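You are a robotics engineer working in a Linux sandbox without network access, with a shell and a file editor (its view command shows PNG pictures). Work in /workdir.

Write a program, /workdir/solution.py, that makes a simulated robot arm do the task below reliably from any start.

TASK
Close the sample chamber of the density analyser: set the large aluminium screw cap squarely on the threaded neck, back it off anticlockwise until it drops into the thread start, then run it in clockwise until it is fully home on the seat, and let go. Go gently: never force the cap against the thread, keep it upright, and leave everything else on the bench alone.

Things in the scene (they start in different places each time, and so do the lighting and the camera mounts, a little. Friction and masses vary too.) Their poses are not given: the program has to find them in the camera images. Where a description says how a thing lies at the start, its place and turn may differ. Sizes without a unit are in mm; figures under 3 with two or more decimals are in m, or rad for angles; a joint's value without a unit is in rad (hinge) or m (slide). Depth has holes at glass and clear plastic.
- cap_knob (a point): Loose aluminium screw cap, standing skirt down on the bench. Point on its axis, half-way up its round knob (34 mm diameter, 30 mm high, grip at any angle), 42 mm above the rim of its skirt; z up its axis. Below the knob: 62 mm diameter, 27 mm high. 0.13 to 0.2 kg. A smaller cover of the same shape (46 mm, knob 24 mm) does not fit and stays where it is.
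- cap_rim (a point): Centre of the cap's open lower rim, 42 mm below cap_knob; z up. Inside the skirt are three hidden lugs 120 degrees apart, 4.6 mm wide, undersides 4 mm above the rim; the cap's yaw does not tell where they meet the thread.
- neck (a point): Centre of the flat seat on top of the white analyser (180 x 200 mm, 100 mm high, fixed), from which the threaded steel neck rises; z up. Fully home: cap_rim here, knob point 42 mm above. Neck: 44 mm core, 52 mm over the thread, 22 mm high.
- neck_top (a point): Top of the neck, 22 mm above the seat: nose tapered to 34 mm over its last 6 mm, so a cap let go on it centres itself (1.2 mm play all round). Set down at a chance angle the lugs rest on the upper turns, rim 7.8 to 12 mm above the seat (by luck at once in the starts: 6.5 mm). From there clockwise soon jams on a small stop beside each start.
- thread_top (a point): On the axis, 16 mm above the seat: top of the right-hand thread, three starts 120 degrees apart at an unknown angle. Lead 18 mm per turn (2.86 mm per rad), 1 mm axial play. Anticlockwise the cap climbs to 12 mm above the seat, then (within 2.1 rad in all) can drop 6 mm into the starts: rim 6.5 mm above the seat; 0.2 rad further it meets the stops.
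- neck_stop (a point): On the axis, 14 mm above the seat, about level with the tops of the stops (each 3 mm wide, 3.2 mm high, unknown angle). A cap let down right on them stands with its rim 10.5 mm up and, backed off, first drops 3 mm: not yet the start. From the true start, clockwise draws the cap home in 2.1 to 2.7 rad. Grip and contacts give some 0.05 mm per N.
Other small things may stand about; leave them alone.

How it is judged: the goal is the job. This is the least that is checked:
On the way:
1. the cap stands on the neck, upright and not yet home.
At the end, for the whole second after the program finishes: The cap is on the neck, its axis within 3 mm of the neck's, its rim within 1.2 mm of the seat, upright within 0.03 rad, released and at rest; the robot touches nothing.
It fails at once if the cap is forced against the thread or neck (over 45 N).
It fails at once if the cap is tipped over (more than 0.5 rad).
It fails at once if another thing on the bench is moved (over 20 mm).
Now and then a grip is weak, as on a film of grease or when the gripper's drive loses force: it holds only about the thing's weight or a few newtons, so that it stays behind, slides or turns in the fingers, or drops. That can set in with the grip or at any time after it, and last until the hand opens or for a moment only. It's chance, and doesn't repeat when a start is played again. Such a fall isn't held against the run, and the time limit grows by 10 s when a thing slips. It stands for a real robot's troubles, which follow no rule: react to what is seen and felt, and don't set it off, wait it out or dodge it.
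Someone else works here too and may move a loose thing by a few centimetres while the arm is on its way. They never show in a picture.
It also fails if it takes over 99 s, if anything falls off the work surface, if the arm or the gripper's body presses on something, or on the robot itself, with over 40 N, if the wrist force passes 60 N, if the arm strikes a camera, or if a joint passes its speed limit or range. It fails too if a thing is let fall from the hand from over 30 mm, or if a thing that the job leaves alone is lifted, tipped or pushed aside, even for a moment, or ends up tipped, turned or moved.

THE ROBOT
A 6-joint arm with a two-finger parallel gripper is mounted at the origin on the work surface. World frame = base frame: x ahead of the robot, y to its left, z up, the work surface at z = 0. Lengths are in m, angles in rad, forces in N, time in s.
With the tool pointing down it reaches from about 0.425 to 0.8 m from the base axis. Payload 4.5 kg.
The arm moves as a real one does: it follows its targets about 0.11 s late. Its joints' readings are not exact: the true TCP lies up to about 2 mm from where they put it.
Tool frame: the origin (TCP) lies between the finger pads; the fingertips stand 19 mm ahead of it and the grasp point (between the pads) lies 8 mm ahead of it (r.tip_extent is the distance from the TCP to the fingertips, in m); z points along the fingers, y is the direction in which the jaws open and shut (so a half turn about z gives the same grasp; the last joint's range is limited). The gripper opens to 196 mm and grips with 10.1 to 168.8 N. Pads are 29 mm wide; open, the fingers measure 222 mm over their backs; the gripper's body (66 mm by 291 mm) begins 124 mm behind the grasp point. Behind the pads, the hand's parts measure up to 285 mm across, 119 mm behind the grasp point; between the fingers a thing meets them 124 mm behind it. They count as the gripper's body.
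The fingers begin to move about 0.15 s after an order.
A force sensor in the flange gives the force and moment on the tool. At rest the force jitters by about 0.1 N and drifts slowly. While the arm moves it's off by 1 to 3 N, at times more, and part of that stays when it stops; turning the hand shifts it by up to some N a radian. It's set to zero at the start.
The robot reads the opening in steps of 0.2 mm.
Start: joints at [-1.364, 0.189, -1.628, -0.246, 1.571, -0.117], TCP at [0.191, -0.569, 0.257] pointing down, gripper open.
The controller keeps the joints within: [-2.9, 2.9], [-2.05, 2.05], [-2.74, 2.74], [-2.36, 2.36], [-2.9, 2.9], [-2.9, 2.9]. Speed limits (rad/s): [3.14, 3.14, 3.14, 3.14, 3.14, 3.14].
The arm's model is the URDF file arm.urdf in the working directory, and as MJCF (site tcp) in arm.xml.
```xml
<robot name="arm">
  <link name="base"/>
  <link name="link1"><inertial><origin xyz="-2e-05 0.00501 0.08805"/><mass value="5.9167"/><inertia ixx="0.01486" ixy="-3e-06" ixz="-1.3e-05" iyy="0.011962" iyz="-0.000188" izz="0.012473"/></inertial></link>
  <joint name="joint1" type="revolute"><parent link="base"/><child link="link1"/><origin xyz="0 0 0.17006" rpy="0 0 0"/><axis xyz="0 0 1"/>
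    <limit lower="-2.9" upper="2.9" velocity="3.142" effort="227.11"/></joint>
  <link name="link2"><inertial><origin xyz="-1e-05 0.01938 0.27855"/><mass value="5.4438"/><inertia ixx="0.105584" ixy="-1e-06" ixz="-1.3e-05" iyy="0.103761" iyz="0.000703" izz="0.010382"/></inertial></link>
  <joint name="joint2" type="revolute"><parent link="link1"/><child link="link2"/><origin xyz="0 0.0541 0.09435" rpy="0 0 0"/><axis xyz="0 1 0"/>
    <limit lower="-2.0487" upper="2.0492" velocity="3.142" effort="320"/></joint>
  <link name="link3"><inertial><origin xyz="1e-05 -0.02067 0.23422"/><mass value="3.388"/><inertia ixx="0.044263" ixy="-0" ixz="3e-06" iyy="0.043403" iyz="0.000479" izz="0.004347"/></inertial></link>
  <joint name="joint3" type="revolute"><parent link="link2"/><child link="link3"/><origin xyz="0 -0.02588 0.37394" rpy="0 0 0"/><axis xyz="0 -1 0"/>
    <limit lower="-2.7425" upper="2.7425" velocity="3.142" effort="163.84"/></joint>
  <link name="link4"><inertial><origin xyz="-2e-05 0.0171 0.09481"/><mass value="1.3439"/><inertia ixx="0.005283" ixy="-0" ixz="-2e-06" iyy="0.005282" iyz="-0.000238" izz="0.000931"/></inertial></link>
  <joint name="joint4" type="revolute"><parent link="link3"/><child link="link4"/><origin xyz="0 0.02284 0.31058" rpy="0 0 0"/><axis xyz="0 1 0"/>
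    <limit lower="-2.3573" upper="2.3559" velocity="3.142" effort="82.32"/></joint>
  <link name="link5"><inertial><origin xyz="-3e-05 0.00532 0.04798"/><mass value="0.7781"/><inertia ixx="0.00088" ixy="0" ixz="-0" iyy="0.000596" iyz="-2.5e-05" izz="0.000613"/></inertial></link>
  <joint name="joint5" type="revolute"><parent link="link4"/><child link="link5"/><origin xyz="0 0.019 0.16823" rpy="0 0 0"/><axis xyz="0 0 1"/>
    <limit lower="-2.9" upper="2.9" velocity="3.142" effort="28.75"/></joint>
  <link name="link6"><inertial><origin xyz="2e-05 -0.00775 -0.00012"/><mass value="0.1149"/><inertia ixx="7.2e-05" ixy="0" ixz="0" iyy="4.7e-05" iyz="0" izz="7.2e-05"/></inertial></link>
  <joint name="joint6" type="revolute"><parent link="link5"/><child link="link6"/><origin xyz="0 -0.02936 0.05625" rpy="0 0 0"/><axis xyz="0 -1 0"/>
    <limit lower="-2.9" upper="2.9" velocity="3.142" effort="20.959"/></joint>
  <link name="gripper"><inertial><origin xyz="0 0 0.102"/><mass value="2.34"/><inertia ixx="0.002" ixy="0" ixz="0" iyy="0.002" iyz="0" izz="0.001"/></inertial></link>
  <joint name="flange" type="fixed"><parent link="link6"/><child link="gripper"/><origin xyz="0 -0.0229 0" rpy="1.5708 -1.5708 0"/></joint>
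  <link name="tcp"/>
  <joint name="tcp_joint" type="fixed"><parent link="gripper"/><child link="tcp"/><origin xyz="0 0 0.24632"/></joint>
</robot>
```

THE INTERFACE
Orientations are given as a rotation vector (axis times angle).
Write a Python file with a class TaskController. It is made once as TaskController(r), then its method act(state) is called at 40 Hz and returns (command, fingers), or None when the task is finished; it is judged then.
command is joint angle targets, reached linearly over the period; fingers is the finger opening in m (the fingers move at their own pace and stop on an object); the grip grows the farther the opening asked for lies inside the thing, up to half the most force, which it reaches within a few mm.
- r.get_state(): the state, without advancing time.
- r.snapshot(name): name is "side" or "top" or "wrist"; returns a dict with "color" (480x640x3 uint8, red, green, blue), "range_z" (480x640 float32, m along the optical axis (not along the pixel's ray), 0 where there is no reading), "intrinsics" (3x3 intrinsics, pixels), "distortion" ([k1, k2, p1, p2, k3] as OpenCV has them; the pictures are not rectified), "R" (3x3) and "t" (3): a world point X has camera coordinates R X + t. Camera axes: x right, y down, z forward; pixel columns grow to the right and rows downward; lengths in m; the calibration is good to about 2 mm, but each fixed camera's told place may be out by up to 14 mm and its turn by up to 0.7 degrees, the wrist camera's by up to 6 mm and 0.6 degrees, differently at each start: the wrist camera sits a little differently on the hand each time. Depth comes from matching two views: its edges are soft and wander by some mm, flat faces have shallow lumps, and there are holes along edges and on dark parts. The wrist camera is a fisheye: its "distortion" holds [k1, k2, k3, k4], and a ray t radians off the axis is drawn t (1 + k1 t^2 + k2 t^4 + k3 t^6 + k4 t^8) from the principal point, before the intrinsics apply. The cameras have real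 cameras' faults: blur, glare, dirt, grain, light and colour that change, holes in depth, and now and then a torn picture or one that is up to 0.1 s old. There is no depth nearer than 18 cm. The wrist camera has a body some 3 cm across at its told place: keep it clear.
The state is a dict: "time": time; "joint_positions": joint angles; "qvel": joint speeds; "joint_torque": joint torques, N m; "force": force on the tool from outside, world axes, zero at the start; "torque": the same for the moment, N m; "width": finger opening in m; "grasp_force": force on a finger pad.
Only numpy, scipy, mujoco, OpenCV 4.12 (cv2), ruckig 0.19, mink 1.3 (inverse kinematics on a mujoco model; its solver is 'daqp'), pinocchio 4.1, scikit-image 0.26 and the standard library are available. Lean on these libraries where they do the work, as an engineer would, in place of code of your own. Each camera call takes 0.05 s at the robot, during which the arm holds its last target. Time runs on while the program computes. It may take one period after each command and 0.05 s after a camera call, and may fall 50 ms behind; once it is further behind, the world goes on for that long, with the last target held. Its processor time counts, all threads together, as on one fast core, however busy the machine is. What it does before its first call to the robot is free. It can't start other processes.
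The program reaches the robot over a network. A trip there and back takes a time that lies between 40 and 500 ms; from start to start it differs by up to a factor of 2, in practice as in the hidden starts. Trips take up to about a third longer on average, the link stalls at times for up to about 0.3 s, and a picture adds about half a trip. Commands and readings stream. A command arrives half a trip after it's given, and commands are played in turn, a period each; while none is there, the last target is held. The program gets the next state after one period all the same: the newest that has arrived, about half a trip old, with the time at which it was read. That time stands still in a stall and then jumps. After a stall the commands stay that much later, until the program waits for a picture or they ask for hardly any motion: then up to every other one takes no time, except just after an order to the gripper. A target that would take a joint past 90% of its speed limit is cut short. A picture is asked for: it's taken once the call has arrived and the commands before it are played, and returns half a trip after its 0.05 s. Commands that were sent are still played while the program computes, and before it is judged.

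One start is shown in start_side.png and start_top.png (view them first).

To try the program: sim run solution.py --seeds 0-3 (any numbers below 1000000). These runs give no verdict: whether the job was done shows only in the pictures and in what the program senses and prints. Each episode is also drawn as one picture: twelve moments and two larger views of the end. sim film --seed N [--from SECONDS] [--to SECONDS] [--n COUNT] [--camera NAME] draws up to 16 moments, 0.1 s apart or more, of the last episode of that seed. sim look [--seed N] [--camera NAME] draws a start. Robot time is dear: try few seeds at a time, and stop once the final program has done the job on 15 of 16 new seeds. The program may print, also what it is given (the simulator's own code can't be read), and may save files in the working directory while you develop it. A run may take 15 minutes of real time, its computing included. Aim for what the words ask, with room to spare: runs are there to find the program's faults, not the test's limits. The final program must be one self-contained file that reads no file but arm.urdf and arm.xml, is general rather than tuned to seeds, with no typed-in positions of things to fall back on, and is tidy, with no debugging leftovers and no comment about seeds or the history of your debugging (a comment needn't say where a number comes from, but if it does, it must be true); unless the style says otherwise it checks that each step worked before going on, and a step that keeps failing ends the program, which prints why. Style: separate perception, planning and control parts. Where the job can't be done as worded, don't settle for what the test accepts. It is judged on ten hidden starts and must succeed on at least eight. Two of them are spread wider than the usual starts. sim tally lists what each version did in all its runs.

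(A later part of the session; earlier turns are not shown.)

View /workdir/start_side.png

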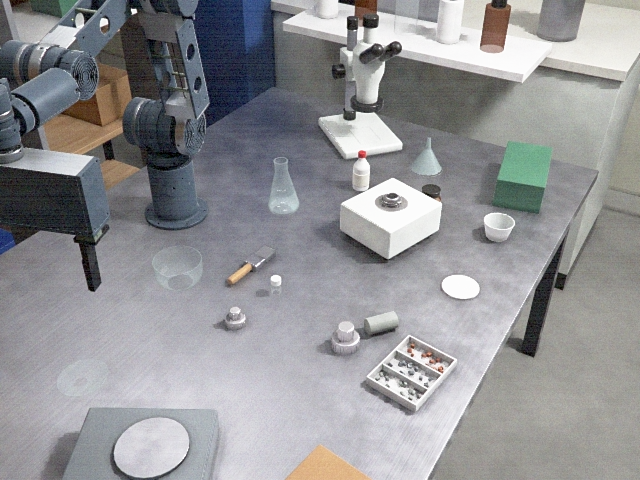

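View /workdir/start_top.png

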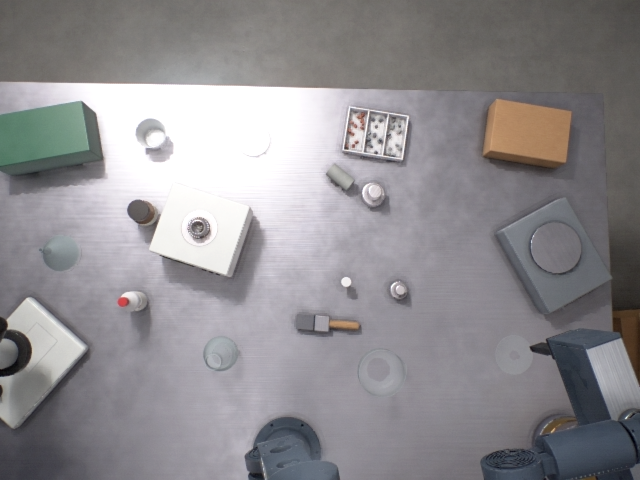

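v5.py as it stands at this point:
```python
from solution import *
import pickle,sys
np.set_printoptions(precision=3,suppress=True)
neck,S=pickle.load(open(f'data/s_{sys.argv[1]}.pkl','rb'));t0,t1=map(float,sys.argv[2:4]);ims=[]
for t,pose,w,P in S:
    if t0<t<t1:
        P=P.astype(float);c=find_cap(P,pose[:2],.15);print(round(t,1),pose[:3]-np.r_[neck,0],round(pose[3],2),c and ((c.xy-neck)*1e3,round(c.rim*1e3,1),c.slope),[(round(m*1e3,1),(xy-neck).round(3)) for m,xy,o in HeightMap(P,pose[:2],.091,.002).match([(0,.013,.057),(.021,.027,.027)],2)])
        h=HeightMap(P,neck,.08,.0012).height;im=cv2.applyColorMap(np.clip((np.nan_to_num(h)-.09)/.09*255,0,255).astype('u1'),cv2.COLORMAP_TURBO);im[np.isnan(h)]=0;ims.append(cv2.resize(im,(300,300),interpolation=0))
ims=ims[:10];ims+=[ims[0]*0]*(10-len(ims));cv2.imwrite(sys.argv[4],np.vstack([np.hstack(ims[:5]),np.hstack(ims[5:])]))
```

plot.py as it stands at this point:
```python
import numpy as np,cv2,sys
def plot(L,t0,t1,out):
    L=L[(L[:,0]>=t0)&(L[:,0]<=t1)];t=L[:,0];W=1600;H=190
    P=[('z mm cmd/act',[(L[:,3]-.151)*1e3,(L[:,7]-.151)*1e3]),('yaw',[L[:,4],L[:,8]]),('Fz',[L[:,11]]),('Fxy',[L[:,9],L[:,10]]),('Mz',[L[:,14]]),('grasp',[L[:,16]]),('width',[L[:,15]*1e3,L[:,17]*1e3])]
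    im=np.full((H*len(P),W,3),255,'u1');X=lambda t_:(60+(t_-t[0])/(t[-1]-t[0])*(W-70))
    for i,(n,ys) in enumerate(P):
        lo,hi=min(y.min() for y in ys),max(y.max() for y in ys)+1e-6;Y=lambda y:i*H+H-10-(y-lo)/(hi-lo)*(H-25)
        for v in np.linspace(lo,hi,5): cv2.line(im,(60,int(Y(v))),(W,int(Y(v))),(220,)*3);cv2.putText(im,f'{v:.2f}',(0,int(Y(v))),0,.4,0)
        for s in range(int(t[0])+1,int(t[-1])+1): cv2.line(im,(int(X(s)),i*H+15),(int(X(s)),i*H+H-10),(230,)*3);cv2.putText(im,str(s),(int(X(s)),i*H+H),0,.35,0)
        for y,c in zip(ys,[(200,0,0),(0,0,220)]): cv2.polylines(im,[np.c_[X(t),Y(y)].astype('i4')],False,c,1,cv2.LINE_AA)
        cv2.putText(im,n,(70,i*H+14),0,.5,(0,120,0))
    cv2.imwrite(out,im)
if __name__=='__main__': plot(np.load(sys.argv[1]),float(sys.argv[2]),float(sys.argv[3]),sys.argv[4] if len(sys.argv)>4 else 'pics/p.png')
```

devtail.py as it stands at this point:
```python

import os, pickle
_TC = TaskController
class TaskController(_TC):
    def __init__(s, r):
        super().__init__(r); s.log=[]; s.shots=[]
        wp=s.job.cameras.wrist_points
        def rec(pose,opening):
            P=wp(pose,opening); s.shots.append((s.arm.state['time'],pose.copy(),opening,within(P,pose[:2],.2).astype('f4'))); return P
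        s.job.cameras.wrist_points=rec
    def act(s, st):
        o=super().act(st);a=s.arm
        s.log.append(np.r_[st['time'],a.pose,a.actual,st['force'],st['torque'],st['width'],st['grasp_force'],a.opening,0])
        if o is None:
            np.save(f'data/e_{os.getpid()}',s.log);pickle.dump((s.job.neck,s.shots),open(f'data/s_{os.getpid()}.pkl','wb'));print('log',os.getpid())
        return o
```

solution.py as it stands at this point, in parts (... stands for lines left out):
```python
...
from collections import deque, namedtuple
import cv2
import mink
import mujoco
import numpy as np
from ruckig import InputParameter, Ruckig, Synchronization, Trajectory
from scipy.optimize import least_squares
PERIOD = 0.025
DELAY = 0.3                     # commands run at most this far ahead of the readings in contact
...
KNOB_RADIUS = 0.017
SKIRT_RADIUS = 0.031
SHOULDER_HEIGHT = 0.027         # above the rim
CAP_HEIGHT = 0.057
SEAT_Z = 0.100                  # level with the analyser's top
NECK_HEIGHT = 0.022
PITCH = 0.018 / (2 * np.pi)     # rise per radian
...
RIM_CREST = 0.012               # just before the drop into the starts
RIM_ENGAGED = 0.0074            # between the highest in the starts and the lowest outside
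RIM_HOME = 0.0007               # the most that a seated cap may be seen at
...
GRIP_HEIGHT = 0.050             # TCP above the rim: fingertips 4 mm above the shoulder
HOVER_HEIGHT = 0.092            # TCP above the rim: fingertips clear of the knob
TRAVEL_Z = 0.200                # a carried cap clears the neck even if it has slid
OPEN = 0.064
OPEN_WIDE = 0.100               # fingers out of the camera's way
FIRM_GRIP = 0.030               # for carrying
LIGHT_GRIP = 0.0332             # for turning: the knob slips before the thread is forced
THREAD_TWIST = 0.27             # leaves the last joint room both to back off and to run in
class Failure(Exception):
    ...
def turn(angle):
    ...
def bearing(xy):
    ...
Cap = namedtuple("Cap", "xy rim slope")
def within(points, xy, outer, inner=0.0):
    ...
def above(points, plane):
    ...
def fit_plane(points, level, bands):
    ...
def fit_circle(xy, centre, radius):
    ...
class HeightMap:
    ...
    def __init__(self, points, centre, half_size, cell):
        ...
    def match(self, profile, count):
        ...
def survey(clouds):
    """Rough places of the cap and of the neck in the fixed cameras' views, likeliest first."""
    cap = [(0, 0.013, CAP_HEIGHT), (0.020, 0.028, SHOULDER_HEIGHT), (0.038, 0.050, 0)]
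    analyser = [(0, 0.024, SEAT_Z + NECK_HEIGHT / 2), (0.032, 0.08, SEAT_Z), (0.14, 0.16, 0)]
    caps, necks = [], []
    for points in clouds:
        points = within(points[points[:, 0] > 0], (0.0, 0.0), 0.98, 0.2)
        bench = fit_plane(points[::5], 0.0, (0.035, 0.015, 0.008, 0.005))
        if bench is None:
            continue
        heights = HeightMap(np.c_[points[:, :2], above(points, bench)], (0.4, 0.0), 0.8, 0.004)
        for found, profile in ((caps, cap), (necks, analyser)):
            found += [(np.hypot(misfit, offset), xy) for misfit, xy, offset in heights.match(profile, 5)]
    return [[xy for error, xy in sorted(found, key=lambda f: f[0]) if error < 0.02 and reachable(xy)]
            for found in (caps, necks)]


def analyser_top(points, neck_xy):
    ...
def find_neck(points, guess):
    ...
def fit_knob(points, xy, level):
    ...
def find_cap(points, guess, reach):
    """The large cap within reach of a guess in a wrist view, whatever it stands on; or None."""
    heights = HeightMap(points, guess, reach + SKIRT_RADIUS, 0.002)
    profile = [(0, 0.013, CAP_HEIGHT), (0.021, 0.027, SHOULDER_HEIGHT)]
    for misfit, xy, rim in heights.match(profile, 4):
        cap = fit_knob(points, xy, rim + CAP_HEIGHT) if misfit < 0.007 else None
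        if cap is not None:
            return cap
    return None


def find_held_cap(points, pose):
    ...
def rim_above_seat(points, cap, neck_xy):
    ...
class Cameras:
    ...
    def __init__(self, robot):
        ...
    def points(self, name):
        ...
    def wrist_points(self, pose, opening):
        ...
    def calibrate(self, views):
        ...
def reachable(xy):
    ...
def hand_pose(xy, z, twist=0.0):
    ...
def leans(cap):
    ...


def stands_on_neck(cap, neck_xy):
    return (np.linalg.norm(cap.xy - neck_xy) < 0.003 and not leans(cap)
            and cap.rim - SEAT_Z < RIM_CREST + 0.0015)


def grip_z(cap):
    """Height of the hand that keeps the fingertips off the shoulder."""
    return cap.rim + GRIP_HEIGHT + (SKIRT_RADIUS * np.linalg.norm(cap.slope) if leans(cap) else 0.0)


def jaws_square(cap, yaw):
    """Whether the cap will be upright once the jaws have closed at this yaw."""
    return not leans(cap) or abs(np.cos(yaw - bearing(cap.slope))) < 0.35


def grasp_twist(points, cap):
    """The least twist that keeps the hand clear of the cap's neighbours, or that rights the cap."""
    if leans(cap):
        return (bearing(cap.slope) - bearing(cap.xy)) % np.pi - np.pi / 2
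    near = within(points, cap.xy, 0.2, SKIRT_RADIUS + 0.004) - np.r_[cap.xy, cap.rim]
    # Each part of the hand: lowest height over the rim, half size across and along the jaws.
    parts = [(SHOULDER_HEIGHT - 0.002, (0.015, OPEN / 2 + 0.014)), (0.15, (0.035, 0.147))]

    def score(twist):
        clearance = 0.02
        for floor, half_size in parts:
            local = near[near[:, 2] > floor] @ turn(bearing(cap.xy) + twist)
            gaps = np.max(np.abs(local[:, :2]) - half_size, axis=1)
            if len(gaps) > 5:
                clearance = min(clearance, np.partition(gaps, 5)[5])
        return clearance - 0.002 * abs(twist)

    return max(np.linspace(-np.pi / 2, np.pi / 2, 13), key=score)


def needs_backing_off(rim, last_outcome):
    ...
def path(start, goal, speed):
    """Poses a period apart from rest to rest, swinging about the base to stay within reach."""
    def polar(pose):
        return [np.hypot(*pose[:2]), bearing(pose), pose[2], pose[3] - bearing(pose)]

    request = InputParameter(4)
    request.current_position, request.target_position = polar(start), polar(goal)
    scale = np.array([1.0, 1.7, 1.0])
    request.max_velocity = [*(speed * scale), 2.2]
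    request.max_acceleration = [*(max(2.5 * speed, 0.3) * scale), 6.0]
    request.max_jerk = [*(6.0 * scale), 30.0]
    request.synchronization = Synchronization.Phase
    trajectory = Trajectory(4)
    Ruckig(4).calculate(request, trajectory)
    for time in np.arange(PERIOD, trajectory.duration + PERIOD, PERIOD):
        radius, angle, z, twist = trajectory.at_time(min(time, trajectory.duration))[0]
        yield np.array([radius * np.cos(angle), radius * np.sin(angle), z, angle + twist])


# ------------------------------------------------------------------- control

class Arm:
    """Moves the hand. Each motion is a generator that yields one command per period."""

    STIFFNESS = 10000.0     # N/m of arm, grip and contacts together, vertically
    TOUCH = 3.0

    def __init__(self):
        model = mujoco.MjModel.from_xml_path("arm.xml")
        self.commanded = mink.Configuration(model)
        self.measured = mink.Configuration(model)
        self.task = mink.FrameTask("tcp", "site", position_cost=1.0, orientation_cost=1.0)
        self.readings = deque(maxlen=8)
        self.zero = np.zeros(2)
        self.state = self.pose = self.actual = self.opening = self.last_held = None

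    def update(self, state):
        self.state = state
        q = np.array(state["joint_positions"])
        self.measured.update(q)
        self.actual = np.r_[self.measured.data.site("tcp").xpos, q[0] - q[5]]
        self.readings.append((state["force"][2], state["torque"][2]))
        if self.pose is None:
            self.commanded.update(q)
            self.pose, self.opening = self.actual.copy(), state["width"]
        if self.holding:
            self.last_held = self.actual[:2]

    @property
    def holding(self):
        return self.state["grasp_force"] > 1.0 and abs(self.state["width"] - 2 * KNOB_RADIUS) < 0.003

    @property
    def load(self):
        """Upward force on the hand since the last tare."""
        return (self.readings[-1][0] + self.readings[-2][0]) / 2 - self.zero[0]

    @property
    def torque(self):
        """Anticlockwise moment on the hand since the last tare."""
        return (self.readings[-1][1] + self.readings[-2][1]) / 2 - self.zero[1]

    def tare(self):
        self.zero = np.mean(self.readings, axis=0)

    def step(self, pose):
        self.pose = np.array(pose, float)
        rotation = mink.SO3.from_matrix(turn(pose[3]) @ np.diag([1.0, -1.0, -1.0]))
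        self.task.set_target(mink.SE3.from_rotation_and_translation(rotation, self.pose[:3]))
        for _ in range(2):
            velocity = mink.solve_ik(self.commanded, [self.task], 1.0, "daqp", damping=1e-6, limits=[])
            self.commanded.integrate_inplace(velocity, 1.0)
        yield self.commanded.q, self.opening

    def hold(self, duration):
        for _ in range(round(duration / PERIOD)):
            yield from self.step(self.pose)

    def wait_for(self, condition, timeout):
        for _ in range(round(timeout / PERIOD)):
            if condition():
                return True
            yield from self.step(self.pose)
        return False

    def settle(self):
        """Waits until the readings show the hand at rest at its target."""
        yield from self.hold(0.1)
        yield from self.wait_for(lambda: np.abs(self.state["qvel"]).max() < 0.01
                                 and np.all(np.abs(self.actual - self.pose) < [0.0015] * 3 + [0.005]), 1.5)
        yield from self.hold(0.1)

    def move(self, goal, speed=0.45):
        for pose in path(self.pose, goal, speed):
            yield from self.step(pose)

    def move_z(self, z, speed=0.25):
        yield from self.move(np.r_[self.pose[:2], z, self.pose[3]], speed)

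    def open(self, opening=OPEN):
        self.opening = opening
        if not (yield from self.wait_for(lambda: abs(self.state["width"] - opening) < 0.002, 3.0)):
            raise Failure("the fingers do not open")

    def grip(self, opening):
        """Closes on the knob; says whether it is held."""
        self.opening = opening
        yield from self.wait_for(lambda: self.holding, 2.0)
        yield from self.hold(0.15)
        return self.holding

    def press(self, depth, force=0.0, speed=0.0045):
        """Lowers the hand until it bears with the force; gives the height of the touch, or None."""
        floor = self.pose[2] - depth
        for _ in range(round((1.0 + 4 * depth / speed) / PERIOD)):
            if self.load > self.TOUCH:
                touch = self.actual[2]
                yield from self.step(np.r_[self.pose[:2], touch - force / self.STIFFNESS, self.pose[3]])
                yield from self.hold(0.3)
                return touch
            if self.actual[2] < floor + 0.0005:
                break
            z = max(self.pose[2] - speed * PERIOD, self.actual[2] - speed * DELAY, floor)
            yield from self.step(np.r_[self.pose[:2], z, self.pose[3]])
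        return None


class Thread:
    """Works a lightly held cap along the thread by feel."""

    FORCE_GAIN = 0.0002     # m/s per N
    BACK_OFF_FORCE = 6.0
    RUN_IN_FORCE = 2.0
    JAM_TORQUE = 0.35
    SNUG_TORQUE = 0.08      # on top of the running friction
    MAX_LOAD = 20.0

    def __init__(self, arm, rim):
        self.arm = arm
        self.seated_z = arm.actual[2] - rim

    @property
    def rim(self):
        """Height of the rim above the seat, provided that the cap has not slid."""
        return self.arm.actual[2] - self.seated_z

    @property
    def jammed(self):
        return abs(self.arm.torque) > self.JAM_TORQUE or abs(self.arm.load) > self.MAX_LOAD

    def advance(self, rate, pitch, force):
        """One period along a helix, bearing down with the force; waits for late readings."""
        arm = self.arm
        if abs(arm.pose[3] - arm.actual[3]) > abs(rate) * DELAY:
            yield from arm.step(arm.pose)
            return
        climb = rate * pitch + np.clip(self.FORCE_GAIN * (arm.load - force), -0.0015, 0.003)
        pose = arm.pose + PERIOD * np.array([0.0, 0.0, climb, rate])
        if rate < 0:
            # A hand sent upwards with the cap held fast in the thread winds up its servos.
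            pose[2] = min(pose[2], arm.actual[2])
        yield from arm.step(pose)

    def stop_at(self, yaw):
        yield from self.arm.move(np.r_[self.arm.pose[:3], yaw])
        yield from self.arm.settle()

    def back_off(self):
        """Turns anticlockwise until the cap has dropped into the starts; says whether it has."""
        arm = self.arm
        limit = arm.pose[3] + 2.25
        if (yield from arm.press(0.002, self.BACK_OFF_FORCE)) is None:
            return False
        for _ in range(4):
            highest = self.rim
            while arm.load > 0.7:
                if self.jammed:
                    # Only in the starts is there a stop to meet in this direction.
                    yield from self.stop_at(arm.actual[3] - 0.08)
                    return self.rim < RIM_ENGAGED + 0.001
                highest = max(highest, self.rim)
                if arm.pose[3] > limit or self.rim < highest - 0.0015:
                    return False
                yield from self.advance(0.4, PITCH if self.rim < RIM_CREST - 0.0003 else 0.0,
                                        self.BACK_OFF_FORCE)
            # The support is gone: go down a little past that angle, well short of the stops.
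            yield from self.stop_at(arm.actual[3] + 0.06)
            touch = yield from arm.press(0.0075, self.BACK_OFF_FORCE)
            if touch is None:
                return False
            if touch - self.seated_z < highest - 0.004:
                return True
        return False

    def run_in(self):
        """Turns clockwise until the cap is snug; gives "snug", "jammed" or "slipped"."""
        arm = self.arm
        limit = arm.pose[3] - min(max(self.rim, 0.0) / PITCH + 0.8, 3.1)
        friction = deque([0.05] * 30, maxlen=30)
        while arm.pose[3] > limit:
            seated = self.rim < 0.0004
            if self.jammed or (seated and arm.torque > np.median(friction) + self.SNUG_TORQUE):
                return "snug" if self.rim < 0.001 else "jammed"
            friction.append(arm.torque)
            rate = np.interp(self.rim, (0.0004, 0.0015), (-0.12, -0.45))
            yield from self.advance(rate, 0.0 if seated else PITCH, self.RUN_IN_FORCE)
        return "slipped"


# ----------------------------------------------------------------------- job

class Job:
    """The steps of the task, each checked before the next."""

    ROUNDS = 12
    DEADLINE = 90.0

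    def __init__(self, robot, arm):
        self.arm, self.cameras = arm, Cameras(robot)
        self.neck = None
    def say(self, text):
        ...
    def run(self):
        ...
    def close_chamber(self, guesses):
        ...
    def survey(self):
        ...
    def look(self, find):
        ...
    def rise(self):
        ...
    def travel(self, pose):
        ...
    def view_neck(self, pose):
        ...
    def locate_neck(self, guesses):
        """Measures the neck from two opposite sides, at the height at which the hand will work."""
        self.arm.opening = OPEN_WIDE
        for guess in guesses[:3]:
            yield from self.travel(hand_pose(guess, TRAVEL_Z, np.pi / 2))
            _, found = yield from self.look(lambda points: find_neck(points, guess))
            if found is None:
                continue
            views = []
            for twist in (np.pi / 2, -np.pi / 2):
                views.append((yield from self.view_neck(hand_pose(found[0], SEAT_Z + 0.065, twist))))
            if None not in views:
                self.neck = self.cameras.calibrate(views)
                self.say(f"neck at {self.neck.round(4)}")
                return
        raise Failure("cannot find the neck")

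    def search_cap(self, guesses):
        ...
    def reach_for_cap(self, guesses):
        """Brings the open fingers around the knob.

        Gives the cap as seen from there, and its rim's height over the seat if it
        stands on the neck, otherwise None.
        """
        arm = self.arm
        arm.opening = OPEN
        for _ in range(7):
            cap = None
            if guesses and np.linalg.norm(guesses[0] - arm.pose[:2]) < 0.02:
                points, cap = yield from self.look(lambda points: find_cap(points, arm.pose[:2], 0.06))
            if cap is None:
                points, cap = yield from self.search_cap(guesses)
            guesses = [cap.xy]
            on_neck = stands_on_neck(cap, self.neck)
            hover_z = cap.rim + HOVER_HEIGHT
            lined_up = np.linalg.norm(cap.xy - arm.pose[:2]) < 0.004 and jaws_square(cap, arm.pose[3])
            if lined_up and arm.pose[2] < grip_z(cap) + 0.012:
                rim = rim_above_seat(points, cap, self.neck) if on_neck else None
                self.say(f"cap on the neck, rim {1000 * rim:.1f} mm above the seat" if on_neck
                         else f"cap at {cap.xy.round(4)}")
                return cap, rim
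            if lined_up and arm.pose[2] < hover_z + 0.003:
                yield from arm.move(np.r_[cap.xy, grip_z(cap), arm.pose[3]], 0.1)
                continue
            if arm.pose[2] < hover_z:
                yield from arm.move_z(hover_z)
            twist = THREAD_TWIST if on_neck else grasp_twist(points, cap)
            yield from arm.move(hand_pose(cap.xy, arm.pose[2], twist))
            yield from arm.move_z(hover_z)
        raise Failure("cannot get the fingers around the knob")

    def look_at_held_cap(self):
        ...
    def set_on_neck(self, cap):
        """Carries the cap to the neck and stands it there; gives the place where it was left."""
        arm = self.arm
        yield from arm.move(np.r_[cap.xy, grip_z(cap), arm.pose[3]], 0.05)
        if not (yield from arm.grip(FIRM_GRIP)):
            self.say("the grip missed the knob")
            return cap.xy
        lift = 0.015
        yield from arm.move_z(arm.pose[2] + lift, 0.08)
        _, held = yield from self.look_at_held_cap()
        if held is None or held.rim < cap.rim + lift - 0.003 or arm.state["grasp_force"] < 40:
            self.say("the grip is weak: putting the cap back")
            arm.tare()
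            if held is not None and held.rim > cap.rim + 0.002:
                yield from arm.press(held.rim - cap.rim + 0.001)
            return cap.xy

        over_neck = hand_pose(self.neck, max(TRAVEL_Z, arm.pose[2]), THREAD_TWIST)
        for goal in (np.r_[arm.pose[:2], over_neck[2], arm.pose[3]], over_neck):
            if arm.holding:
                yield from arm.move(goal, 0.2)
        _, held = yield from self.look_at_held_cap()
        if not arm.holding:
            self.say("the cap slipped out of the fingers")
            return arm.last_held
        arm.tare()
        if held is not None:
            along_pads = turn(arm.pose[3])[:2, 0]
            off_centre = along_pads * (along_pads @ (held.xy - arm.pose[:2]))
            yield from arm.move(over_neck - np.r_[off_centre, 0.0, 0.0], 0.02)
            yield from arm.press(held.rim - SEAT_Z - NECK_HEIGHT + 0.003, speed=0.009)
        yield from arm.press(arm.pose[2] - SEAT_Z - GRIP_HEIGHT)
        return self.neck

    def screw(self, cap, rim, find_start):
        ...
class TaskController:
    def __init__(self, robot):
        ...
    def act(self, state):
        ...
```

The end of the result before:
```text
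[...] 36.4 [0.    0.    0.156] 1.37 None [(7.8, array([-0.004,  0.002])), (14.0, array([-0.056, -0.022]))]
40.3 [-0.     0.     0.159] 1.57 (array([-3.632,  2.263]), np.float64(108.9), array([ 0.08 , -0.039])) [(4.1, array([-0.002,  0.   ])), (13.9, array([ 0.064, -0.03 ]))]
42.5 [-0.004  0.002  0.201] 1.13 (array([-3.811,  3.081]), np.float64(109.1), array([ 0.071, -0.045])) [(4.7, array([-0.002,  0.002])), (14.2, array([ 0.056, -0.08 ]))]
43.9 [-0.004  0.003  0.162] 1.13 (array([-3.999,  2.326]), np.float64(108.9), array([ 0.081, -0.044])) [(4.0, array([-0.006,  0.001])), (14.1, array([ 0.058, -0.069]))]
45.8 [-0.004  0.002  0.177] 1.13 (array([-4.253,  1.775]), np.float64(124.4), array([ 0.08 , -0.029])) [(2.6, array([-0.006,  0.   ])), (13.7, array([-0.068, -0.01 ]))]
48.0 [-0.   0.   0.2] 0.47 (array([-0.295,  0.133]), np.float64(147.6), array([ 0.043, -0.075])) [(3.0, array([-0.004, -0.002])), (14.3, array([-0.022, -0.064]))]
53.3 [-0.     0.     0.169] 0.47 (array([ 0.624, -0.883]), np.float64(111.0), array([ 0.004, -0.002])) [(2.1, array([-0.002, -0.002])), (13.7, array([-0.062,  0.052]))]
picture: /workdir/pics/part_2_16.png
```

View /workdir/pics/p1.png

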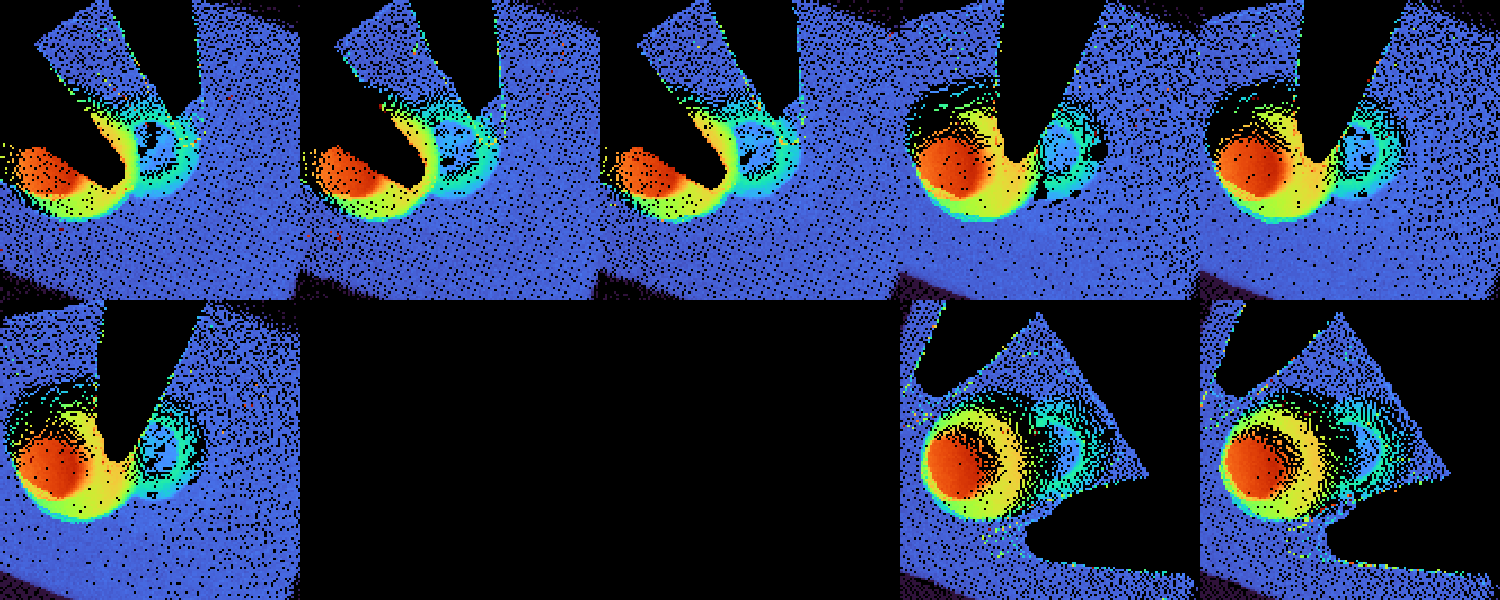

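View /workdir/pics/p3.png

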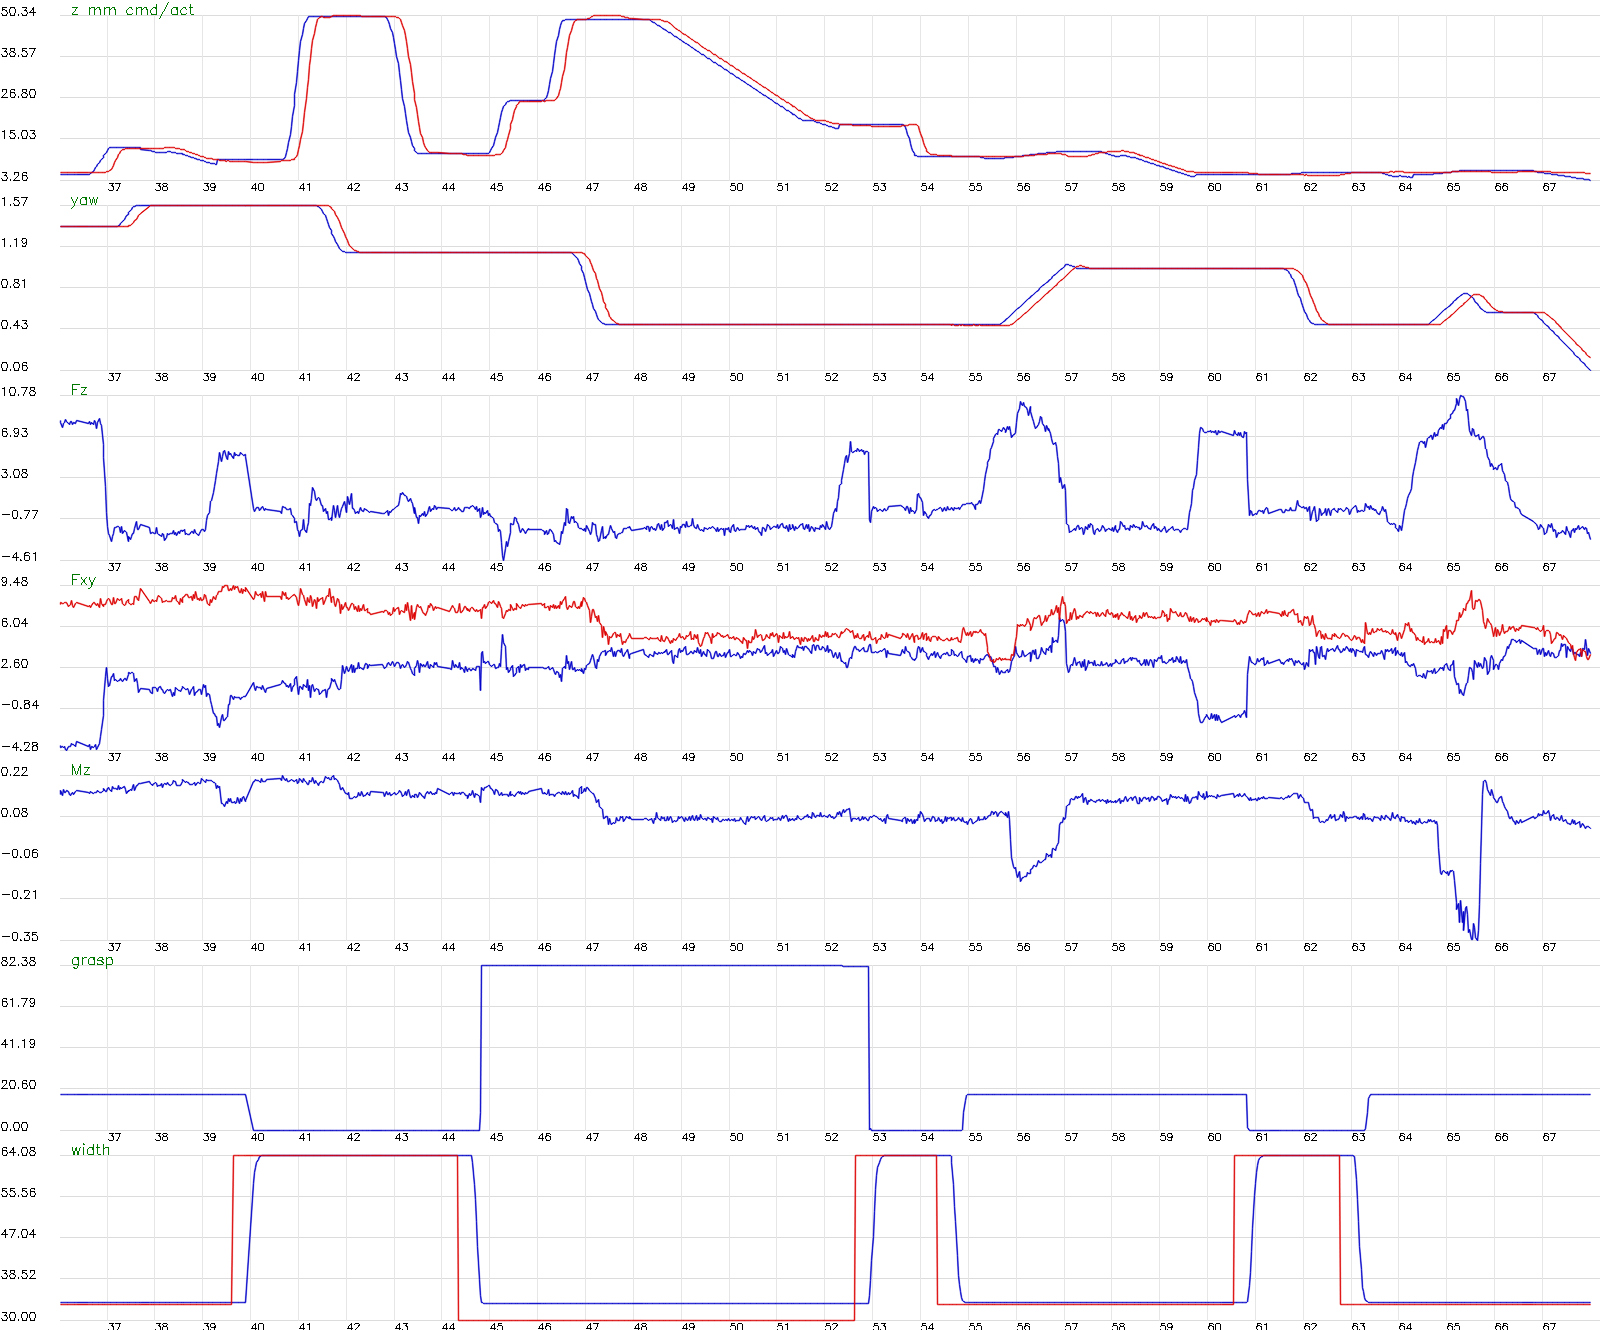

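```bash
cd /workdir; python3 - <<'E'
s=open('solution.py').read()
def R(a,b):
    global s
    assert s.count(a)==1,a
    s=s.replace(a,b)
def B(a,b,new):
    global s
    assert s.count(a)==1,a
    i=s.index(a);j=s.index(b,i);s=s[:i]+new+s[j:]
R("if error < 0.02 and","if error < 0.012 and")
R("if misfit < 0.007 else","if misfit < 0.010 else")
B("def grip_z","def grasp_twist",'''def grip_z(cap):
    """Height of the hand that keeps the fingertips off the shoulder, also of a leaning cap."""
    return cap.rim + GRIP_HEIGHT + (KNOB_RADIUS * np.linalg.norm(cap.slope) if leans(cap) else 0.0)


def set_down_twist(cap, neck_xy, pose):
    """A cap that sat cocked on the edge of a stop or a start must come down at another angle."""
    twist = pose[3] - bearing(pose)
    if np.linalg.norm(cap.xy - neck_xy) < 0.01:
        return twist + (0.7 if twist < THREAD_TWIST + 0.1 else -0.7)
    return THREAD_TWIST


def rim_offset(held, pose):
    """Where the held cap's rim is, from the hand's axis. The jaws centre an upright cap one way."""
    if leans(held):
        return held.xy + CAP_HEIGHT * held.slope - pose[:2]
    along_pads = turn(pose[3])[:2, 0]
    return along_pads * (along_pads @ (held.xy - pose[:2]))


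''')
B("def grasp_twist","    near = ",'''def grasp_twist(points, cap):
    """The least twist that keeps the hand clear of the cap's neighbours and of its raised side."""
    if leans(cap):
        return (bearing(cap.slope) - bearing(cap.xy) + np.pi / 2) % np.pi - np.pi / 2
''')
R(" < 0.004 and jaws_square(cap, arm.pose[3])"," < (0.008 if leans(cap) else 0.004)")
R("if lined_up and arm.pose[2] < hover_z + 0.003:\n","if lined_up and arm.pose[2] < hover_z + 0.003 and turned:\n")
R("            yield from arm.move_z(hover_z)\n        raise","            yield from arm.move_z(hover_z)\n            turned = True\n        raise")
R("        arm.opening = OPEN\n        for _ in range(7):","        arm.opening = OPEN\n        turned = False      # whether the hand's twist has been chosen for this cap\n        for _ in range(7):")
R("hand_pose(self.neck, max(TRAVEL_Z, arm.pose[2]), THREAD_TWIST)","hand_pose(self.neck, max(TRAVEL_Z, arm.pose[2]), set_down_twist(cap, self.neck, arm.pose))")
B("            along_pads = turn(arm.pose[3])","            yield from arm.press(held.rim - SEAT_Z","            yield from arm.move(over_neck - np.r_[rim_offset(held, arm.pose), 0.0, 0.0], 0.04)\n")
R("ROUNDS = 12","ROUNDS = 10")
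open('solution.py','w').write(s)
E
for k in a b d; do n=$(grep -n "print('log'" dev_$k.py | cut -d: -f1); tail -n +$((n+2)) dev_$k.py > hook_$k.py; done
sed -i 's/\.03385/.0342/' hook_b.py; sed -i "s/if n\[0\]==2: return 'TEST in start'//" hook_a.py
for k in a b d; do cat solution.py devtail.py hook_$k.py > dev_$k.py; done
sim run dev_a.py --seeds 16 & sim run dev_b.py --seeds 20 > b.txt & sim run dev_d.py --seeds 19 >d.txt; wait; cat b.txt d.txt
```

```text
seed 16: ran (63.88 s, 0.41 s of it while the program computed)
  peaks (forces smoothed over 0.04 s; joint_speed as a share of its limit): {'wrist_N': 9.62, 'joint_speed': 0.7}; upsets: ['cap was moved 20 mm at 2.2 s']
  printed:
      8.8 s  neck at [0.656  0.1326]
     15.2 s  cap at [ 0.4847 -0.2019]
     28.0 s  cap on the neck, rim 12.1 mm above the seat
     33.7 s  dropped: rim 6.4 mm above the seat
     36.5 s  turning ended: TEST on stop
     37.5 s  cap on the neck, rim 10.4 mm above the seat
     51.1 s  dropped: rim 6.3 mm above the seat
     60.4 s  turning ended: snug
     61.4 s  cap on the neck, rim 0.0 mm above the seat
     61.4 s  done: the cap is home
    log 2554
seed 16 drawn, picture: /workdir/pics/film_29_16.png
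1 run
seed 20: ran (54.34 s, 0.28 s of it while the program computed)
  peaks (forces smoothed over 0.04 s; joint_speed as a share of its limit): {'wrist_N': 12.05, 'joint_speed': 0.7}; upsets: ['cap was moved 26 mm at 1.7 s']
  printed:
      8.4 s  neck at [0.5689 0.1562]
     15.3 s  cap at [ 0.5357 -0.2872]
     29.5 s  cap on the neck, rim 7.0 mm above the seat
    TEST weak
     41.6 s  turning ended: slipped
     42.5 s  cap on the neck, rim 2.6 mm above the seat
     51.0 s  turning ended: snug
     51.9 s  cap on the neck, rim 0.2 mm above the seat
     51.9 s  done: the cap is home
    log 2549
seed 20 drawn, picture: /workdir/pics/film_28_20.png
1 run
seed 19: ran (88.68 s, 0.38 s of it while the program computed)
  peaks (forces smoothed over 0.04 s; joint_speed as a share of its limit): {'wrist_N': 12.65, 'joint_speed': 0.7}
  printed:
      8.7 s  neck at [0.5386 0.2061]
     16.2 s  cap at [ 0.347 -0.344]
     24.0 s  the cap slipped out of the fingers
     29.1 s  cap at [0.5502 0.1489]
     44.0 s  cap at [0.5279 0.1832]
     58.8 s  cap at [0.5322 0.1893]
     71.5 s  cap on the neck, rim 11.6 mm above the seat
     76.6 s  dropped: rim 6.5 mm above the seat
     85.3 s  turning ended: snug
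     86.2 s  cap on the neck, rim 0.2 mm above the seat
     86.2 s  done: the cap is home
    log 2547
seed 19 drawn, picture: /workdir/pics/film_27_19.png
1 run
```

```bash
cd /workdir; python3 v5.py 2547 25 72 pics/p1.png; python3 plot.py data/e_2547.npy 28 72 pics/p2.png;  python3 plot.py data/e_2554.npy 37 52 pics/p3.png
```

View /workdir/pics/p2.png

View /workdir/pics/p3.png

```text
25.5 [ 0.011 -0.06   0.2  ] 0.26 (array([ 10.862, -56.54 ]), np.float64(108.3), array([-0.04,  0.35])) [(8.3, array([ 0.007, -0.05 ])), (14.4, array([-0.061, -0.022]))]
27.6 [ 0.011 -0.056  0.201] 1.68 (array([ 11.374, -57.293]), np.float64(108.2), array([-0.095,  0.399])) [(5.9, array([ 0.011, -0.054])), (14.2, array([0.001, 0.018]))]
28.9 [ 0.011 -0.057  0.165] 1.68 (array([ 11.512, -57.422]), np.float64(108.1), array([-0.084,  0.417])) [(5.5, array([ 0.009, -0.055])), (14.4, array([-0.009,  0.015]))]
30.7 [ 0.012 -0.057  0.18 ] 1.68 (array([ 11.544, -57.21 ]), np.float64(123.4), array([-0.09 ,  0.372])) [(5.1, array([ 0.014, -0.053])), (14.4, array([-0.004,  0.017]))]
32.9 [ 0.  -0.   0.2] 0.64 (array([-0.019, -0.121]), np.float64(143.6), array([0.304, 0.278])) [(4.9, array([0.002, 0.002])), (14.3, array([-0.066,  0.022]))]
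40.9 [-0.  -0.   0.2] 0.37 (array([-11.159, -22.446]), np.float64(107.8), array([0.165, 0.332])) [(5.7, array([-0.012, -0.018])), (14.6, array([0.072, 0.056]))]
42.5 [-0.011 -0.022  0.2  ] 1.1 (array([-10.477, -22.356]), np.float64(108.1), array([0.109, 0.322])) [(6.6, array([-0.007, -0.018])), (13.9, array([ 0.011, -0.078]))]
43.8 [-0.01  -0.022  0.164] 1.1 (array([-10.657, -23.096]), np.float64(107.8), array([0.153, 0.359])) [(5.9, array([-0.01, -0.02])), (13.7, array([ 0.034, -0.086]))]
45.6 [-0.011 -0.023  0.179] 1.1 (array([-10.61 , -22.711]), np.float64(123.3), array([0.131, 0.316])) [(5.8, array([-0.009, -0.019])), (14.4, array([-0.083, -0.037]))]
47.6 [ 0.  -0.   0.2] 0.64 (array([ 0.034, -0.101]), np.float64(144.5), array([0.264, 0.237])) [(8.2, array([ 0.006, -0.   ])), (14.2, array([-0.064,  0.022]))]
55.5 [-0.  -0.   0.2] 0.37 (array([ -6.805, -15.663]), np.float64(106.9), array([0.093, 0.273])) [(5.2, array([-0.008, -0.012])), (14.4, array([-0.05 ,  0.058]))]
57.2 [-0.007 -0.016  0.199] 1.24 (array([ -6.618, -16.551]), np.float64(106.8), array([0.103, 0.309])) [(4.5, array([-0.007, -0.016])), (14.0, array([ 0.045, -0.072]))]
58.5 [-0.007 -0.017  0.162] 1.24 (array([ -6.354, -16.844]), np.float64(106.7), array([0.095, 0.287])) [(4.7, array([-0.007, -0.015])), (13.4, array([ 0.045, -0.075]))]
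60.4 [-0.006 -0.017  0.177] 1.24 (array([ -6.377, -16.762]), np.float64(121.6), array([0.093, 0.276])) [(6.7, array([-0.008, -0.011])), (14.2, array([ 0.038, -0.091]))]
62.6 [0.  0.  0.2] 0.64 (array([-0.038,  0.073]), np.float64(145.1), array([0.242, 0.168])) [(5.9, array([-0.002,  0.006])), (14.2, array([-0.064,  0.022]))]
68.2 [-0.013 -0.01   0.171] 0.64 (array([-0.417, -1.072]), np.float64(111.8), array([0.003, 0.008])) [(2.4, array([-0.003, -0.002])), (14.1, array([-0.071,  0.006]))]
69.8 [-0.    -0.001  0.204] 0.63 (array([-0.694, -0.402]), np.float64(111.8), array([-0.008,  0.014])) [(1.7, array([-0.004, -0.001])), (14.4, array([-0.056,  0.055]))]
71.2 [-0.001 -0.     0.162] 0.63 (array([-0.629, -0.547]), np.float64(111.7), array([0.002, 0.018])) [(2.8, array([-0.003, -0.002])), (14.1, array([-0.063,  0.042]))]
```

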